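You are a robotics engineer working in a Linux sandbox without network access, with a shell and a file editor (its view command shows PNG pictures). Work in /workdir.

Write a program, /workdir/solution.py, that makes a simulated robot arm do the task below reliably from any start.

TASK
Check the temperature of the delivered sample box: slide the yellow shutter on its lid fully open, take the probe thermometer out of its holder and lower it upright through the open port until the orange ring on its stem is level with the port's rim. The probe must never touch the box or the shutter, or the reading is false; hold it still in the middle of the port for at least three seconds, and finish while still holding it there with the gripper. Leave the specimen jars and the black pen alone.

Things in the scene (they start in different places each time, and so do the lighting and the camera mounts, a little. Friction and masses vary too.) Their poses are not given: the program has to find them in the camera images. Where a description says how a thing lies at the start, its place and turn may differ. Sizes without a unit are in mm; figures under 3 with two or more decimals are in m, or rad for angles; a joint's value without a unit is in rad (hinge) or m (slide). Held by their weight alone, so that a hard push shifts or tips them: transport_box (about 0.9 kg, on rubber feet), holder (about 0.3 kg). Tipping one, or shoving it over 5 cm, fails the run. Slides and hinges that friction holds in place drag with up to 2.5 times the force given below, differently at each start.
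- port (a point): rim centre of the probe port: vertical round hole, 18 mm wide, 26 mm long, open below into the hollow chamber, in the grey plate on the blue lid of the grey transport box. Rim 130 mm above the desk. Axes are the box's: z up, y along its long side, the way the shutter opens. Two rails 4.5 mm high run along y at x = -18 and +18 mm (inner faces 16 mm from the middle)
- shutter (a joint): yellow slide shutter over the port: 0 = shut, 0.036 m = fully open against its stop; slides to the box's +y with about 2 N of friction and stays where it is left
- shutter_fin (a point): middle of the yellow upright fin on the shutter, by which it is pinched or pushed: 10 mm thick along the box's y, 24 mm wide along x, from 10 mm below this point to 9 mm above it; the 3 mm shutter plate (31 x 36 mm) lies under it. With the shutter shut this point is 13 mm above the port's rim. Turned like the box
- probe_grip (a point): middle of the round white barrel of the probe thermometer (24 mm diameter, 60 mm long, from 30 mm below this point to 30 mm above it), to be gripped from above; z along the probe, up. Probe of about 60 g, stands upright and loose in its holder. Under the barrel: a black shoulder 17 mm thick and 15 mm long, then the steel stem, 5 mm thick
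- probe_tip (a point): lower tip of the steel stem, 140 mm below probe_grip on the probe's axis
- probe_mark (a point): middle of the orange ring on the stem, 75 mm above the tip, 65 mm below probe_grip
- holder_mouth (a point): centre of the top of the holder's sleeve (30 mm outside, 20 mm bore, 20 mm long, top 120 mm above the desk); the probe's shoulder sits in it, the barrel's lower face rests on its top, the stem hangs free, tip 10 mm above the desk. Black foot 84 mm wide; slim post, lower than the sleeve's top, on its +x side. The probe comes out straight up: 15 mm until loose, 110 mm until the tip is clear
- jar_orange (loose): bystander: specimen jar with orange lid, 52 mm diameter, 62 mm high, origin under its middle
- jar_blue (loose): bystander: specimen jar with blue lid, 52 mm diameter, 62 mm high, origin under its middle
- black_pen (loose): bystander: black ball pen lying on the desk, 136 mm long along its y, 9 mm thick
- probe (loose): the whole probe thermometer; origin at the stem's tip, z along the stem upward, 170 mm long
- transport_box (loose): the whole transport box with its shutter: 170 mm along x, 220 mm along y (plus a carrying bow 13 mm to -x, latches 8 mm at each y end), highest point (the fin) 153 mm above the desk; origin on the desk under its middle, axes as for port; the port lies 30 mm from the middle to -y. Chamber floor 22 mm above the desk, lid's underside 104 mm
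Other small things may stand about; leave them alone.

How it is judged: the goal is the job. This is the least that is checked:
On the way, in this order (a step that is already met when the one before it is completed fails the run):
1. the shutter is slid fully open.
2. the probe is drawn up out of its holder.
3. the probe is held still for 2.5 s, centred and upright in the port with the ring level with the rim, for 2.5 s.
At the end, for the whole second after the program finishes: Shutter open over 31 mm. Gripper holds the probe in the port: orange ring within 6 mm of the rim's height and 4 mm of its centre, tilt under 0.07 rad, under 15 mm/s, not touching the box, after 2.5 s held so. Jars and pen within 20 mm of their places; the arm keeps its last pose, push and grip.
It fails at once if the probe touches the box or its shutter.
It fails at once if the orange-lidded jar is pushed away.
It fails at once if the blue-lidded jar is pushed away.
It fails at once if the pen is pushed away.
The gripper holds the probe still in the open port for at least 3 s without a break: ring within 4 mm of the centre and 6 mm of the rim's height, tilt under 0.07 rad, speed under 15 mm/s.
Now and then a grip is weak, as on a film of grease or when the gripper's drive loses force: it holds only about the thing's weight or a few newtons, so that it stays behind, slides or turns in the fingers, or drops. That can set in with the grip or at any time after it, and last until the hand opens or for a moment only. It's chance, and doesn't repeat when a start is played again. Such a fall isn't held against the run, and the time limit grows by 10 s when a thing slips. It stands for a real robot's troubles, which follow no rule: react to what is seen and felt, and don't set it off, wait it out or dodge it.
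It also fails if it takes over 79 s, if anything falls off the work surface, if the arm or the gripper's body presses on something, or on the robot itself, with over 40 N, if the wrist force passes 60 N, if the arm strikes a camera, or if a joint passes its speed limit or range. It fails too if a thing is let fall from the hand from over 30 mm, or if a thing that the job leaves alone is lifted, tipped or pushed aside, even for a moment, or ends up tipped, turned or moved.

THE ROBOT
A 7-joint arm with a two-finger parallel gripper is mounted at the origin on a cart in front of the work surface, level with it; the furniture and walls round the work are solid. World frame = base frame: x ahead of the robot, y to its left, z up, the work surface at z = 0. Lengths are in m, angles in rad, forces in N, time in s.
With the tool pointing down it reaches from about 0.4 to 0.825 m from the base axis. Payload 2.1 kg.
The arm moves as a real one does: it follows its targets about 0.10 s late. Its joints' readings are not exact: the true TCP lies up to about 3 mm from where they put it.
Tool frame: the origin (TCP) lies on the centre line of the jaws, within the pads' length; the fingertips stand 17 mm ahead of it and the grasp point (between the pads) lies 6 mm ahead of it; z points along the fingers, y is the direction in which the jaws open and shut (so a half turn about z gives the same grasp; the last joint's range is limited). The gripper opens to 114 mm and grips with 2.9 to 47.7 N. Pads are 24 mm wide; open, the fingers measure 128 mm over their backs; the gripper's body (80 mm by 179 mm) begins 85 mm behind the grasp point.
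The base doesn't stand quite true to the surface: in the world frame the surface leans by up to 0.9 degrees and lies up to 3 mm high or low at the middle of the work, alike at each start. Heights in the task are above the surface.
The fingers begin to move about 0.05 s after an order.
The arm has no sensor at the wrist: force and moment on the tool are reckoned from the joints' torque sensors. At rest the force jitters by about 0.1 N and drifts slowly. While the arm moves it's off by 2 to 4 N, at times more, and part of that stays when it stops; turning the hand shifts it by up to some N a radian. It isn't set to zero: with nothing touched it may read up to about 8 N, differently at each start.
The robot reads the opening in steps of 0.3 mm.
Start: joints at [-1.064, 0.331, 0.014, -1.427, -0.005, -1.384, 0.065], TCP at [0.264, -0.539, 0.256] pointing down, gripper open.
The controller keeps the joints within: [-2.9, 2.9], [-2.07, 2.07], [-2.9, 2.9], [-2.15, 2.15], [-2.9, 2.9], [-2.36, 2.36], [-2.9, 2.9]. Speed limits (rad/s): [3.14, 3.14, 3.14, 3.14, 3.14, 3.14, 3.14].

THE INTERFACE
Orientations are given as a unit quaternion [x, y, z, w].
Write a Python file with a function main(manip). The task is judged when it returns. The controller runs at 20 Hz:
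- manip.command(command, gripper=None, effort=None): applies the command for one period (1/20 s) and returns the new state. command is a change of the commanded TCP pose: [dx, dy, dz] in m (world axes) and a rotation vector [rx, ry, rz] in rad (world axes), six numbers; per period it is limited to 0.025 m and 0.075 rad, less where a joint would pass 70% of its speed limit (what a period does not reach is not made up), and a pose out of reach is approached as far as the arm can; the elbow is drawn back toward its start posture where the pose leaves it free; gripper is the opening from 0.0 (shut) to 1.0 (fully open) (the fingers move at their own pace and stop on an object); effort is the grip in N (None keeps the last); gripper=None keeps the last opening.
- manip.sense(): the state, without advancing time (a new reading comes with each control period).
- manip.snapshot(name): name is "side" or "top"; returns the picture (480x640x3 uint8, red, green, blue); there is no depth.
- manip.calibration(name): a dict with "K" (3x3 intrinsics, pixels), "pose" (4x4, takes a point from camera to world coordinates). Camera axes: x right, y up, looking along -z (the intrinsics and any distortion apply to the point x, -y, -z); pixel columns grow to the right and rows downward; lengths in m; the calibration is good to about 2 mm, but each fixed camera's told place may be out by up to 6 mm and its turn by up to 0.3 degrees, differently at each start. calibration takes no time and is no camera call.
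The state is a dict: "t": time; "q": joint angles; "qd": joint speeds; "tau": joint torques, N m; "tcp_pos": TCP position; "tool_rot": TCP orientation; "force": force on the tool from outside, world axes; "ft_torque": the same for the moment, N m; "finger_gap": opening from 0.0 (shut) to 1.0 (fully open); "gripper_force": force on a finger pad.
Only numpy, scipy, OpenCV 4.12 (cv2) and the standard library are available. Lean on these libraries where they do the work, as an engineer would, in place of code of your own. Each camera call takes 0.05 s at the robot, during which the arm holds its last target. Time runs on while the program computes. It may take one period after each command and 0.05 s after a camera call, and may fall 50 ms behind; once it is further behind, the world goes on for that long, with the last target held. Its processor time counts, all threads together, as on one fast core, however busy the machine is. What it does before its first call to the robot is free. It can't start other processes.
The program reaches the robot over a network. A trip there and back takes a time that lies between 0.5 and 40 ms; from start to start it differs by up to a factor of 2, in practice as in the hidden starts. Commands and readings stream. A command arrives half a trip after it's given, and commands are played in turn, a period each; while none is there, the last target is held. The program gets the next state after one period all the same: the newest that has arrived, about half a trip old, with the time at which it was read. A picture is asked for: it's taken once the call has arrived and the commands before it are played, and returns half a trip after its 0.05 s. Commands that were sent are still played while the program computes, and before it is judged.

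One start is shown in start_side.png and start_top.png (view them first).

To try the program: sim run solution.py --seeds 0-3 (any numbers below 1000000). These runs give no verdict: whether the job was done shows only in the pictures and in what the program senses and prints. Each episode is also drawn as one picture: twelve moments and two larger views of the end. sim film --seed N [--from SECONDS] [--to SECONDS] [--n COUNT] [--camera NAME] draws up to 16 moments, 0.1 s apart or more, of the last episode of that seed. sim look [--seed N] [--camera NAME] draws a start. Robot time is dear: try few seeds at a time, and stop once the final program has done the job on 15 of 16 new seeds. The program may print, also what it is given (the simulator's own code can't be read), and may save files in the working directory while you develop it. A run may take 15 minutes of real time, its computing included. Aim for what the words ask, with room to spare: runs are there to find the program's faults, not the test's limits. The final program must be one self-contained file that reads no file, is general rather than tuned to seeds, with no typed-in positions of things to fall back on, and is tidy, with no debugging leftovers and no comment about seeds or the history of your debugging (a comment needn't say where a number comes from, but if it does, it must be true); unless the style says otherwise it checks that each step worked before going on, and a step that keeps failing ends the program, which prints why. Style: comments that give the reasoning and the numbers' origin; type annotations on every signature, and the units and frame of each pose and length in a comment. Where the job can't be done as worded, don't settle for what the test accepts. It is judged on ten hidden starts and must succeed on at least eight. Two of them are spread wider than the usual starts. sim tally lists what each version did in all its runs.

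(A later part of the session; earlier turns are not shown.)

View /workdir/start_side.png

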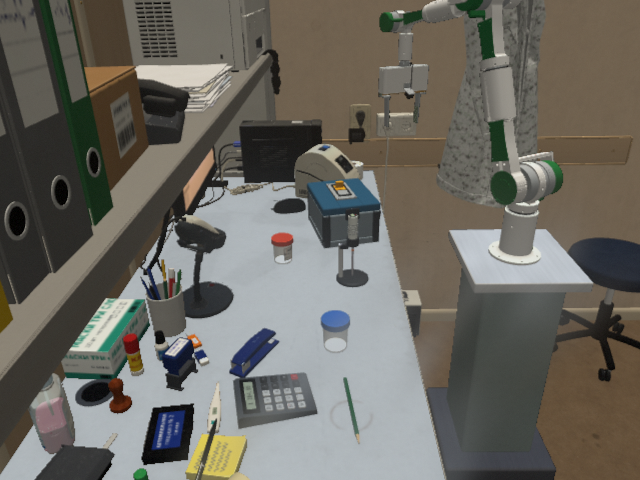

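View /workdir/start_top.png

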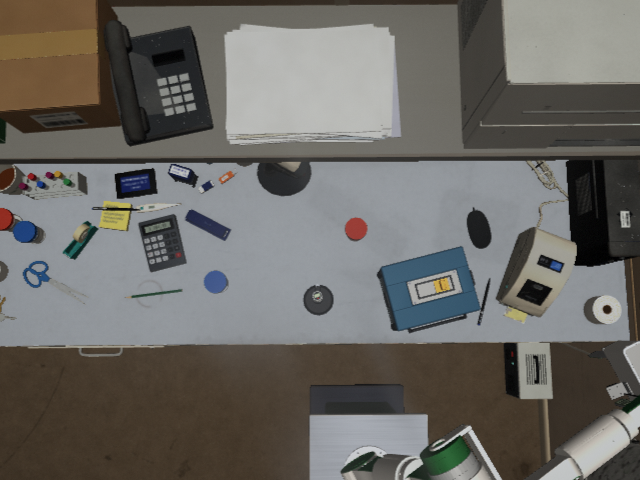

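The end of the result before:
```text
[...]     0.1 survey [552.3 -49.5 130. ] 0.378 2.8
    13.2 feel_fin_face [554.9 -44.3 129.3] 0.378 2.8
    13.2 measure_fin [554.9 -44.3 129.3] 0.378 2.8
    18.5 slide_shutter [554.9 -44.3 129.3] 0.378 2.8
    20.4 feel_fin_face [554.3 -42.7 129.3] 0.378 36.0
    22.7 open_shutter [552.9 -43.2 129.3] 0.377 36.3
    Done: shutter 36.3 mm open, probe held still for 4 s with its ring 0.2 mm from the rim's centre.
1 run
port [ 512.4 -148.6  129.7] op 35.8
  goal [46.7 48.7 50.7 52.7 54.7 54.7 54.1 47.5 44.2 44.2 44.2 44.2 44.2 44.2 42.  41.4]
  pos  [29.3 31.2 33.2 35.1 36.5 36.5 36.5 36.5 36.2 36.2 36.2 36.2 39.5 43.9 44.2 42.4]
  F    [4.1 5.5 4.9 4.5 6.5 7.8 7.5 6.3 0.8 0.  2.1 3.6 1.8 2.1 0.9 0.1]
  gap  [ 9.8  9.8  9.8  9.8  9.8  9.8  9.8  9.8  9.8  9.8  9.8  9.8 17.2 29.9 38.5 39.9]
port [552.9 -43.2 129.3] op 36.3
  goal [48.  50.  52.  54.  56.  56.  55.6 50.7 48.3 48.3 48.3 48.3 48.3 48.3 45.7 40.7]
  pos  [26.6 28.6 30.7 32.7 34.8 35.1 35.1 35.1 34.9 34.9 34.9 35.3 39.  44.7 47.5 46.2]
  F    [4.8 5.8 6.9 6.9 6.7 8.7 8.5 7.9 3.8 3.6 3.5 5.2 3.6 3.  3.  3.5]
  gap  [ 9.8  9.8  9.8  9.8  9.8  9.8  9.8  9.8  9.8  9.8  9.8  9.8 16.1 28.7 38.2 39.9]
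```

```bash
cd /workdir; sim run solution.py --seeds 200-207 | grep -v printed
```

```text
seed 200: ran (43.59 s, 0.69 s of it while the program computed)
  peaks (forces smoothed over 0.04 s; joint_speed as a share of its limit): {'wrist_N': 21.39, 'joint_speed': 0.42}
    Done: shutter 36.3 mm open, probe held still for 4 s with its ring 0.4 mm from the rim's centre.
seed 201: ran (45.87 s, 0.62 s of it while the program computed)
  peaks (forces smoothed over 0.04 s; joint_speed as a share of its limit): {'wrist_N': 18.66, 'joint_speed': 0.42}
    Done: shutter 35.8 mm open, probe held still for 4 s with its ring 0.5 mm from the rim's centre.
seed 202: ran (44.74 s, 0.62 s of it while the program computed)
  peaks (forces smoothed over 0.04 s; joint_speed as a share of its limit): {'wrist_N': 22.11, 'joint_speed': 0.41}
    Done: shutter 36.0 mm open, probe held still for 4 s with its ring 0.2 mm from the rim's centre.
seed 203: ran (43.93 s, 0.68 s of it while the program computed)
  peaks (forces smoothed over 0.04 s; joint_speed as a share of its limit): {'wrist_N': 21.03, 'joint_speed': 0.41}
    Done: shutter 36.0 mm open, probe held still for 4 s with its ring 0.5 mm from the rim's centre.
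seed 204: ran (43.26 s, 0.41 s of it while the program computed)
  peaks (forces smoothed over 0.04 s; joint_speed as a share of its limit): {'wrist_N': 20.39, 'joint_speed': 0.41}
    Done: shutter 36.3 mm open, probe held still for 4 s with its ring 0.5 mm from the rim's centre.
seed 205: ran (46.03 s, 0.64 s of it while the program computed)
  peaks (forces smoothed over 0.04 s; joint_speed as a share of its limit): {'wrist_N': 21.73, 'joint_speed': 0.42}
    Done: shutter 35.8 mm open, probe held still for 4 s with its ring 0.6 mm from the rim's centre.
seed 206: ran (43.73 s, 0.63 s of it while the program computed)
  peaks (forces smoothed over 0.04 s; joint_speed as a share of its limit): {'wrist_N': 18.87, 'joint_speed': 0.43}
    Done: shutter 36.0 mm open, probe held still for 4 s with its ring 0.4 mm from the rim's centre.
seed 207: ran (44.93 s, 0.59 s of it while the program computed)
  peaks (forces smoothed over 0.04 s; joint_speed as a share of its limit): {'wrist_N': 21.55, 'joint_speed': 0.41}
    Done: shutter 36.0 mm open, probe held still for 4 s with its ring 0.2 mm from the rim's centre.
seed 200 drawn, picture: /workdir/pics/film_45_200.png
seed 201 drawn, picture: /workdir/pics/film_45_201.png
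seed 202 drawn, picture: /workdir/pics/film_45_202.png
seed 203 drawn, picture: /workdir/pics/film_45_203.png
seed 204 drawn, picture: /workdir/pics/film_45_204.png
seed 205 drawn, picture: /workdir/pics/film_45_205.png
seed 206 drawn, picture: /workdir/pics/film_45_206.png
seed 207 drawn, picture: /workdir/pics/film_45_207.png
8 run
```

```bash
cd /workdir; sim run solution.py --seeds 208-215 | grep -v printed
cat > ends.py <<'E'
import cv2,glob,sys,numpy as np
t=[]
for s in range(int(sys.argv[1]),int(sys.argv[2])+1):
    im=cv2.imread(sorted(glob.glob('pics/film_*_%d.png'%s))[-1]);a=cv2.resize(im[770:1020,810:1000],None,fx=2.1,fy=2.1,interpolation=cv2.INTER_CUBIC);cv2.putText(a,str(s),(5,25),0,.8,(0,255,255),2);t.append(a)
cv2.imwrite(sys.argv[3],np.vstack([np.hstack(t[i:i+4]) for i in range(0,len(t),4)]))
E
python3 ends.py 200 207 E1.png; python3 ends.py 208 215 E2.png
```

View /workdir/E1.png

View /workdir/E2.png

```text
seed 208: ran (45.59 s, 0.68 s of it while the program computed)
  peaks (forces smoothed over 0.04 s; joint_speed as a share of its limit): {'wrist_N': 19.5, 'joint_speed': 0.42}
    Done: shutter 36.3 mm open, probe held still for 4 s with its ring 0.5 mm from the rim's centre.
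seed 209: ran (53.12 s, 0.86 s of it while the program computed)
  peaks (forces smoothed over 0.04 s; joint_speed as a share of its limit): {'wrist_N': 18.22, 'joint_speed': 0.41}
    28.7 s, take_reading: the probe slipped out of the fingers
    Done: shutter 36.0 mm open, probe held still for 4 s with its ring 0.1 mm from the rim's centre.
seed 210: ran (41.94 s, 0.6 s of it while the program computed)
  peaks (forces smoothed over 0.04 s; joint_speed as a share of its limit): {'wrist_N': 15.64, 'joint_speed': 0.41}
    Done: shutter 36.3 mm open, probe held still for 4 s with its ring 0.4 mm from the rim's centre.
seed 211: ran (45.75 s, 0.71 s of it while the program computed)
  peaks (forces smoothed over 0.04 s; joint_speed as a share of its limit): {'wrist_N': 22.33, 'joint_speed': 0.41}
    Done: shutter 36.0 mm open, probe held still for 4 s with its ring 0.5 mm from the rim's centre.
seed 212: ran (70.41 s, 1.26 s of it while the program computed)
  peaks (forces smoothed over 0.04 s; joint_speed as a share of its limit): {'wrist_N': 16.45, 'joint_speed': 0.41}
    29.7 s, take_reading: the gripper has lost its force
    36.6 s, take_reading: the probe slipped out of the fingers
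    47.0 s, take_reading: the gripper has lost its force
    Done: shutter 36.0 mm open, probe held still for 4 s with its ring 0.4 mm from the rim's centre.
seed 213: ran (43.37 s, 0.62 s of it while the program computed)
  peaks (forces smoothed over 0.04 s; joint_speed as a share of its limit): {'wrist_N': 18.79, 'joint_speed': 0.46}
    Done: shutter 36.0 mm open, probe held still for 4 s with its ring 0.2 mm from the rim's centre.
seed 214: ran (43.48 s, 0.6 s of it while the program computed)
  peaks (forces smoothed over 0.04 s; joint_speed as a share of its limit): {'wrist_N': 19.0, 'joint_speed': 0.41}
    Done: shutter 36.3 mm open, probe held still for 4 s with its ring 0.3 mm from the rim's centre.
seed 215: ran (54.06 s, 0.78 s of it while the program computed)
  peaks (forces smoothed over 0.04 s; joint_speed as a share of its limit): {'wrist_N': 16.79, 'joint_speed': 0.4}
    31.1 s, take_reading: the probe slipped while it was drawn
    Done: shutter 36.3 mm open, probe held still for 4 s with its ring 0.3 mm from the rim's centre.
seed 208 drawn, picture: /workdir/pics/film_53_208.png
seed 209 drawn, picture: /workdir/pics/film_53_209.png
seed 210 drawn, picture: /workdir/pics/film_53_210.png
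seed 211 drawn, picture: /workdir/pics/film_53_211.png
seed 212 drawn, picture: /workdir/pics/film_53_212.png
seed 213 drawn, picture: /workdir/pics/film_53_213.png
seed 214 drawn, picture: /workdir/pics/film_53_214.png
seed 215 drawn, picture: /workdir/pics/film_53_215.png
8 run
```

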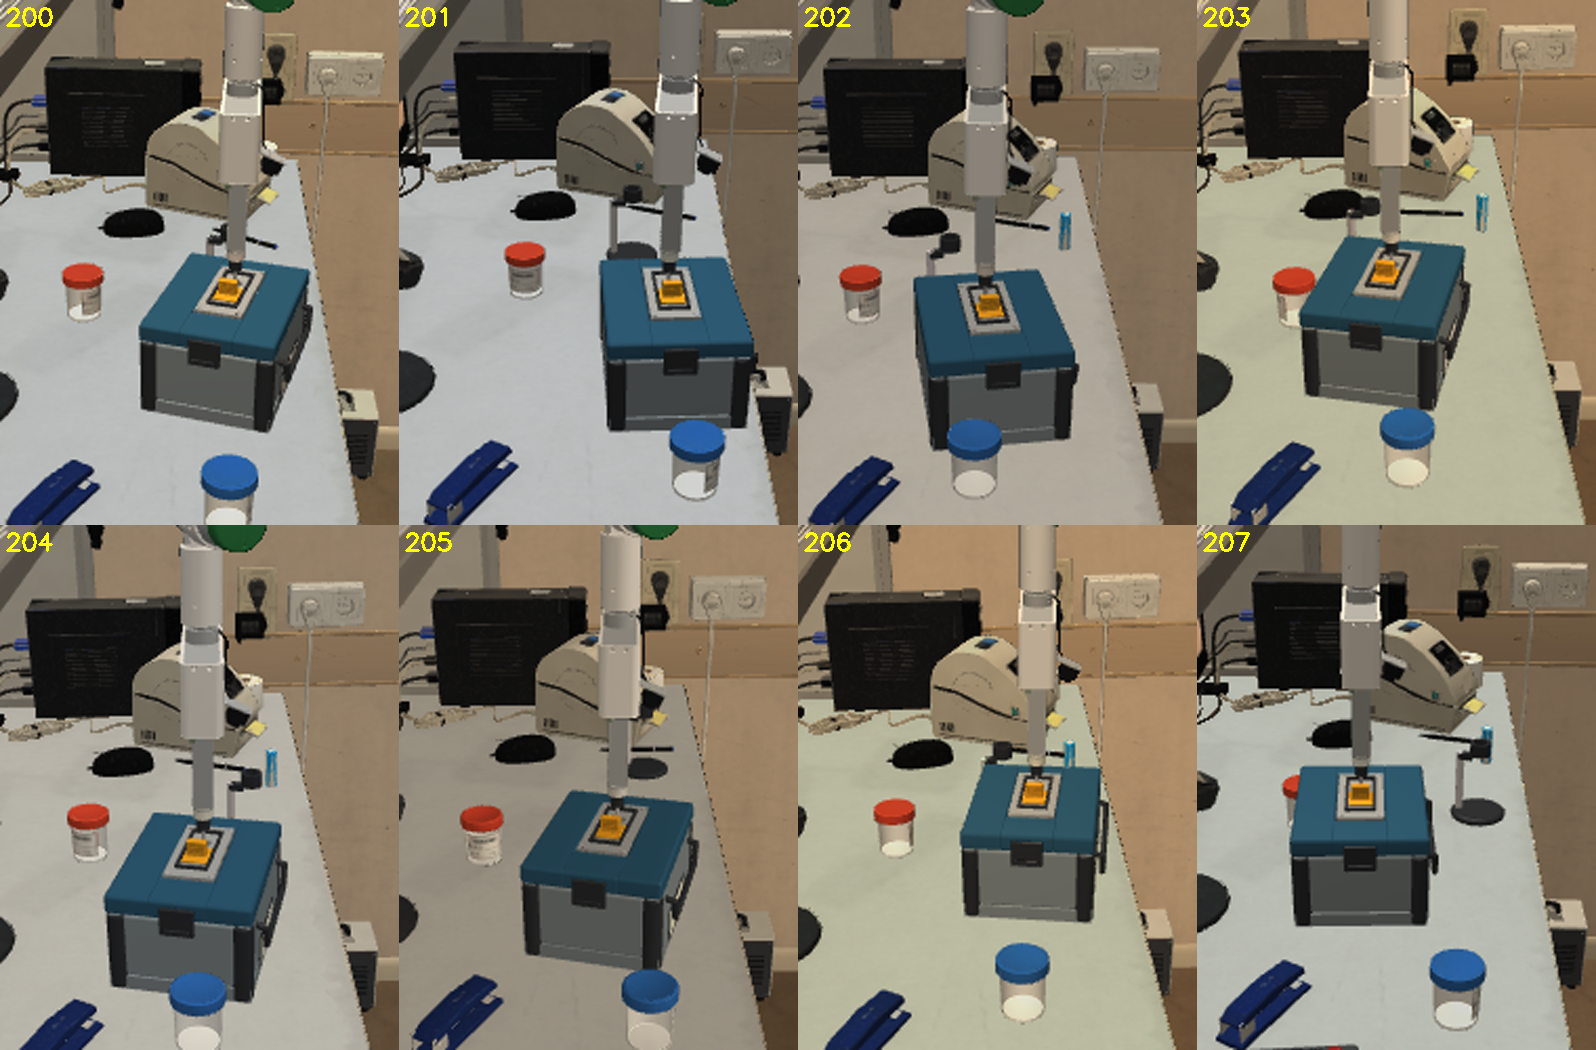

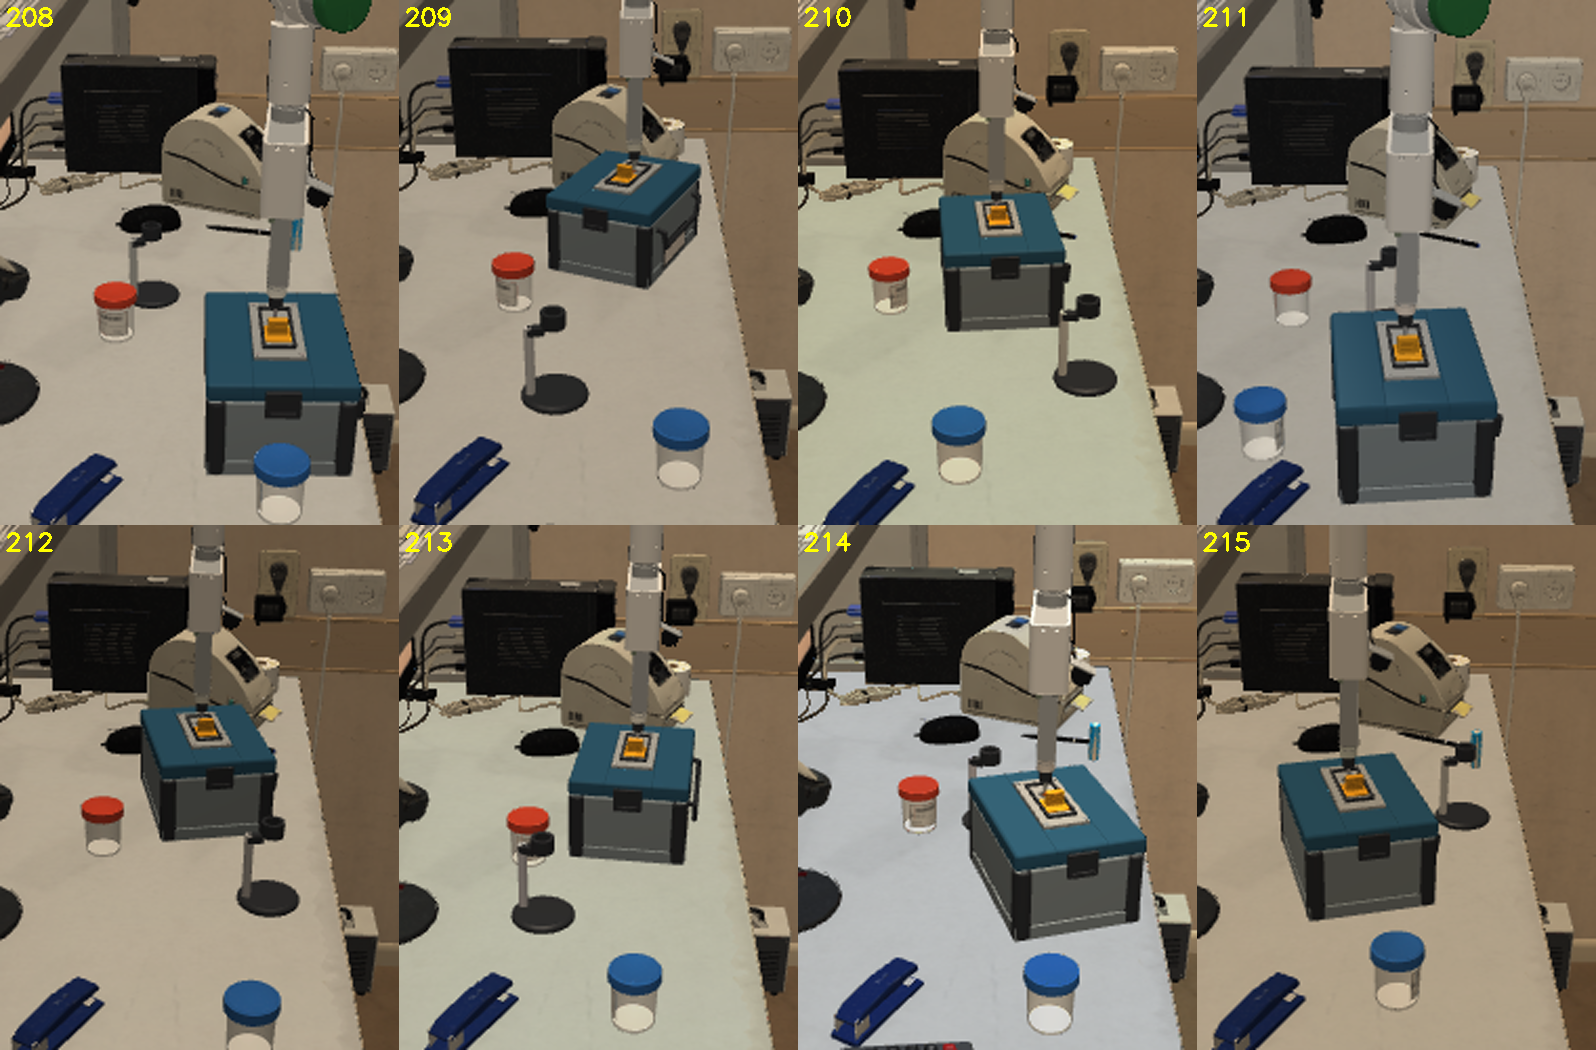

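```bash
cd /workdir; sim film --seed 209 --from 26.5 --to 29.5 --n 8 --camera side; sim film --seed 212 --from 34.5 --to 37.3 --n 8 --camera side; sim film --seed 215 --from 26 --to 31.5 --n 8 --camera side; sim tally solution.py; grep -nE "seed|open\(|pickle" solution.py; python3 - <<'E'
import ast
for n in ast.walk(ast.parse(open('/workdir/solution.py').read())):
    if isinstance(n,ast.FunctionDef) and (n.returns is None or any(a.annotation is None and a.arg!='self' for a in n.args.args)):print('unannotated',n.name)
E
```

```text
picture: /workdir/pics/part_0_209.png
picture: /workdir/pics/part_1_212.png
picture: /workdir/pics/part_2_215.png
version 1, grab.py: 12 runs, on seeds 0-11; peak wrist force 0 N, highest fall 0 mm, largest shift of a thing to be left alone 0 mm
version 2, exp.py: 1 runs, on seeds 2; peak wrist force 12 N, highest fall 0 mm, largest shift of a thing to be left alone 0 mm
version 3, exp.py: 1 runs, on seeds 2; peak wrist force 16 N, highest fall 0 mm, largest shift of a thing to be left alone 0 mm
version 4, dev.py: 11 runs, on seeds 0-10; peak wrist force 23 N, highest fall 1 mm, largest shift of a thing to be left alone 0 mm
version 5, dev_behind.py: 1 runs, on seeds 11; peak wrist force 21 N, highest fall 0 mm, largest shift of a thing to be left alone 0 mm
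version 6, dev_back.py: 1 runs, on seeds 12; peak wrist force 18 N, highest fall 0 mm, largest shift of a thing to be left alone 0 mm
version 7, dev.py: 8 runs, on seeds 100-107; peak wrist force 25 N, highest fall 0 mm, largest shift of a thing to be left alone 0 mm
version 8, dev.py: 2 runs, on seeds 103,106; peak wrist force 18 N, highest fall 0 mm, largest shift of a thing to be left alone 0 mm
version 9, solution.py as it stands: 16 runs, on seeds 200-215; peak wrist force 22 N, highest fall 0 mm, largest shift of a thing to be left alone 0 mm
```

View /workdir/pics/part_0_209.png

View /workdir/pics/part_1_212.png

View /workdir/pics/part_2_215.png

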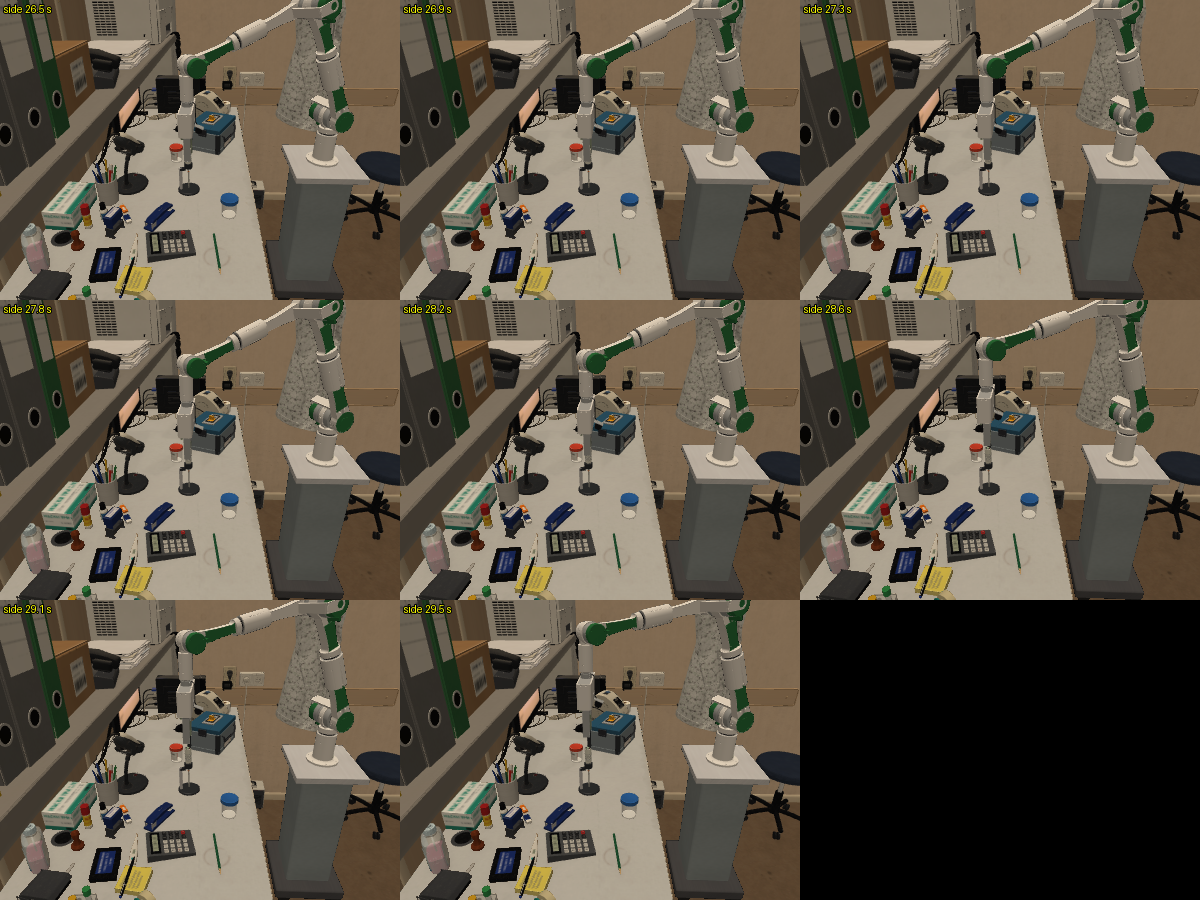

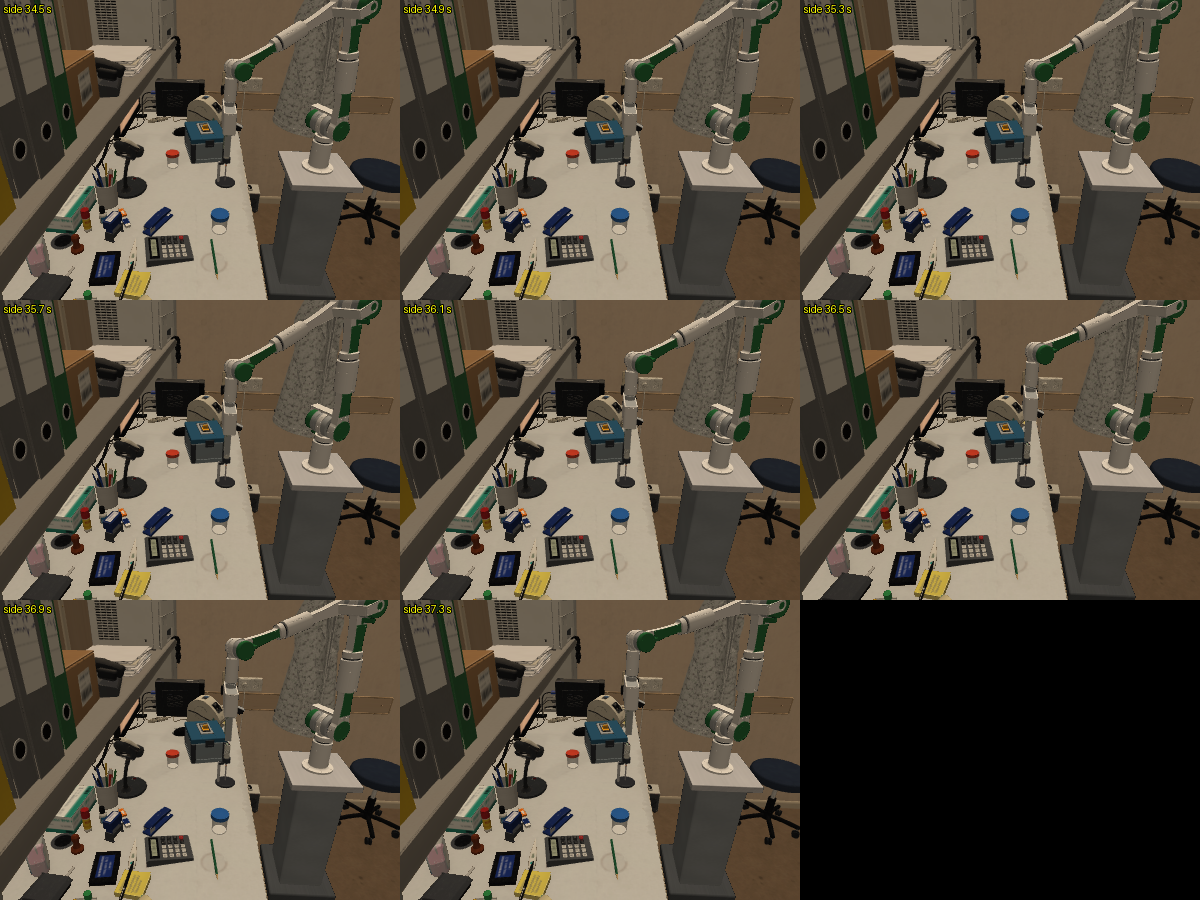

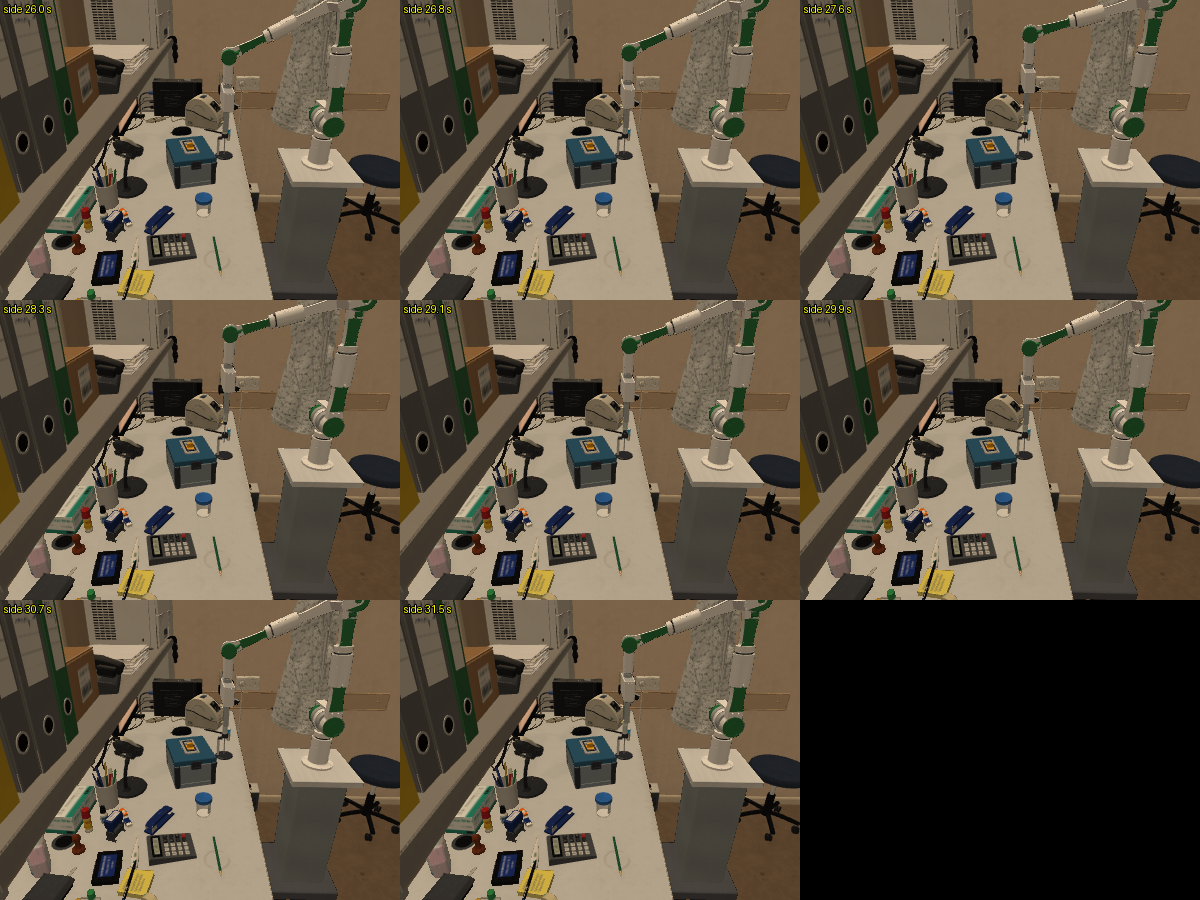

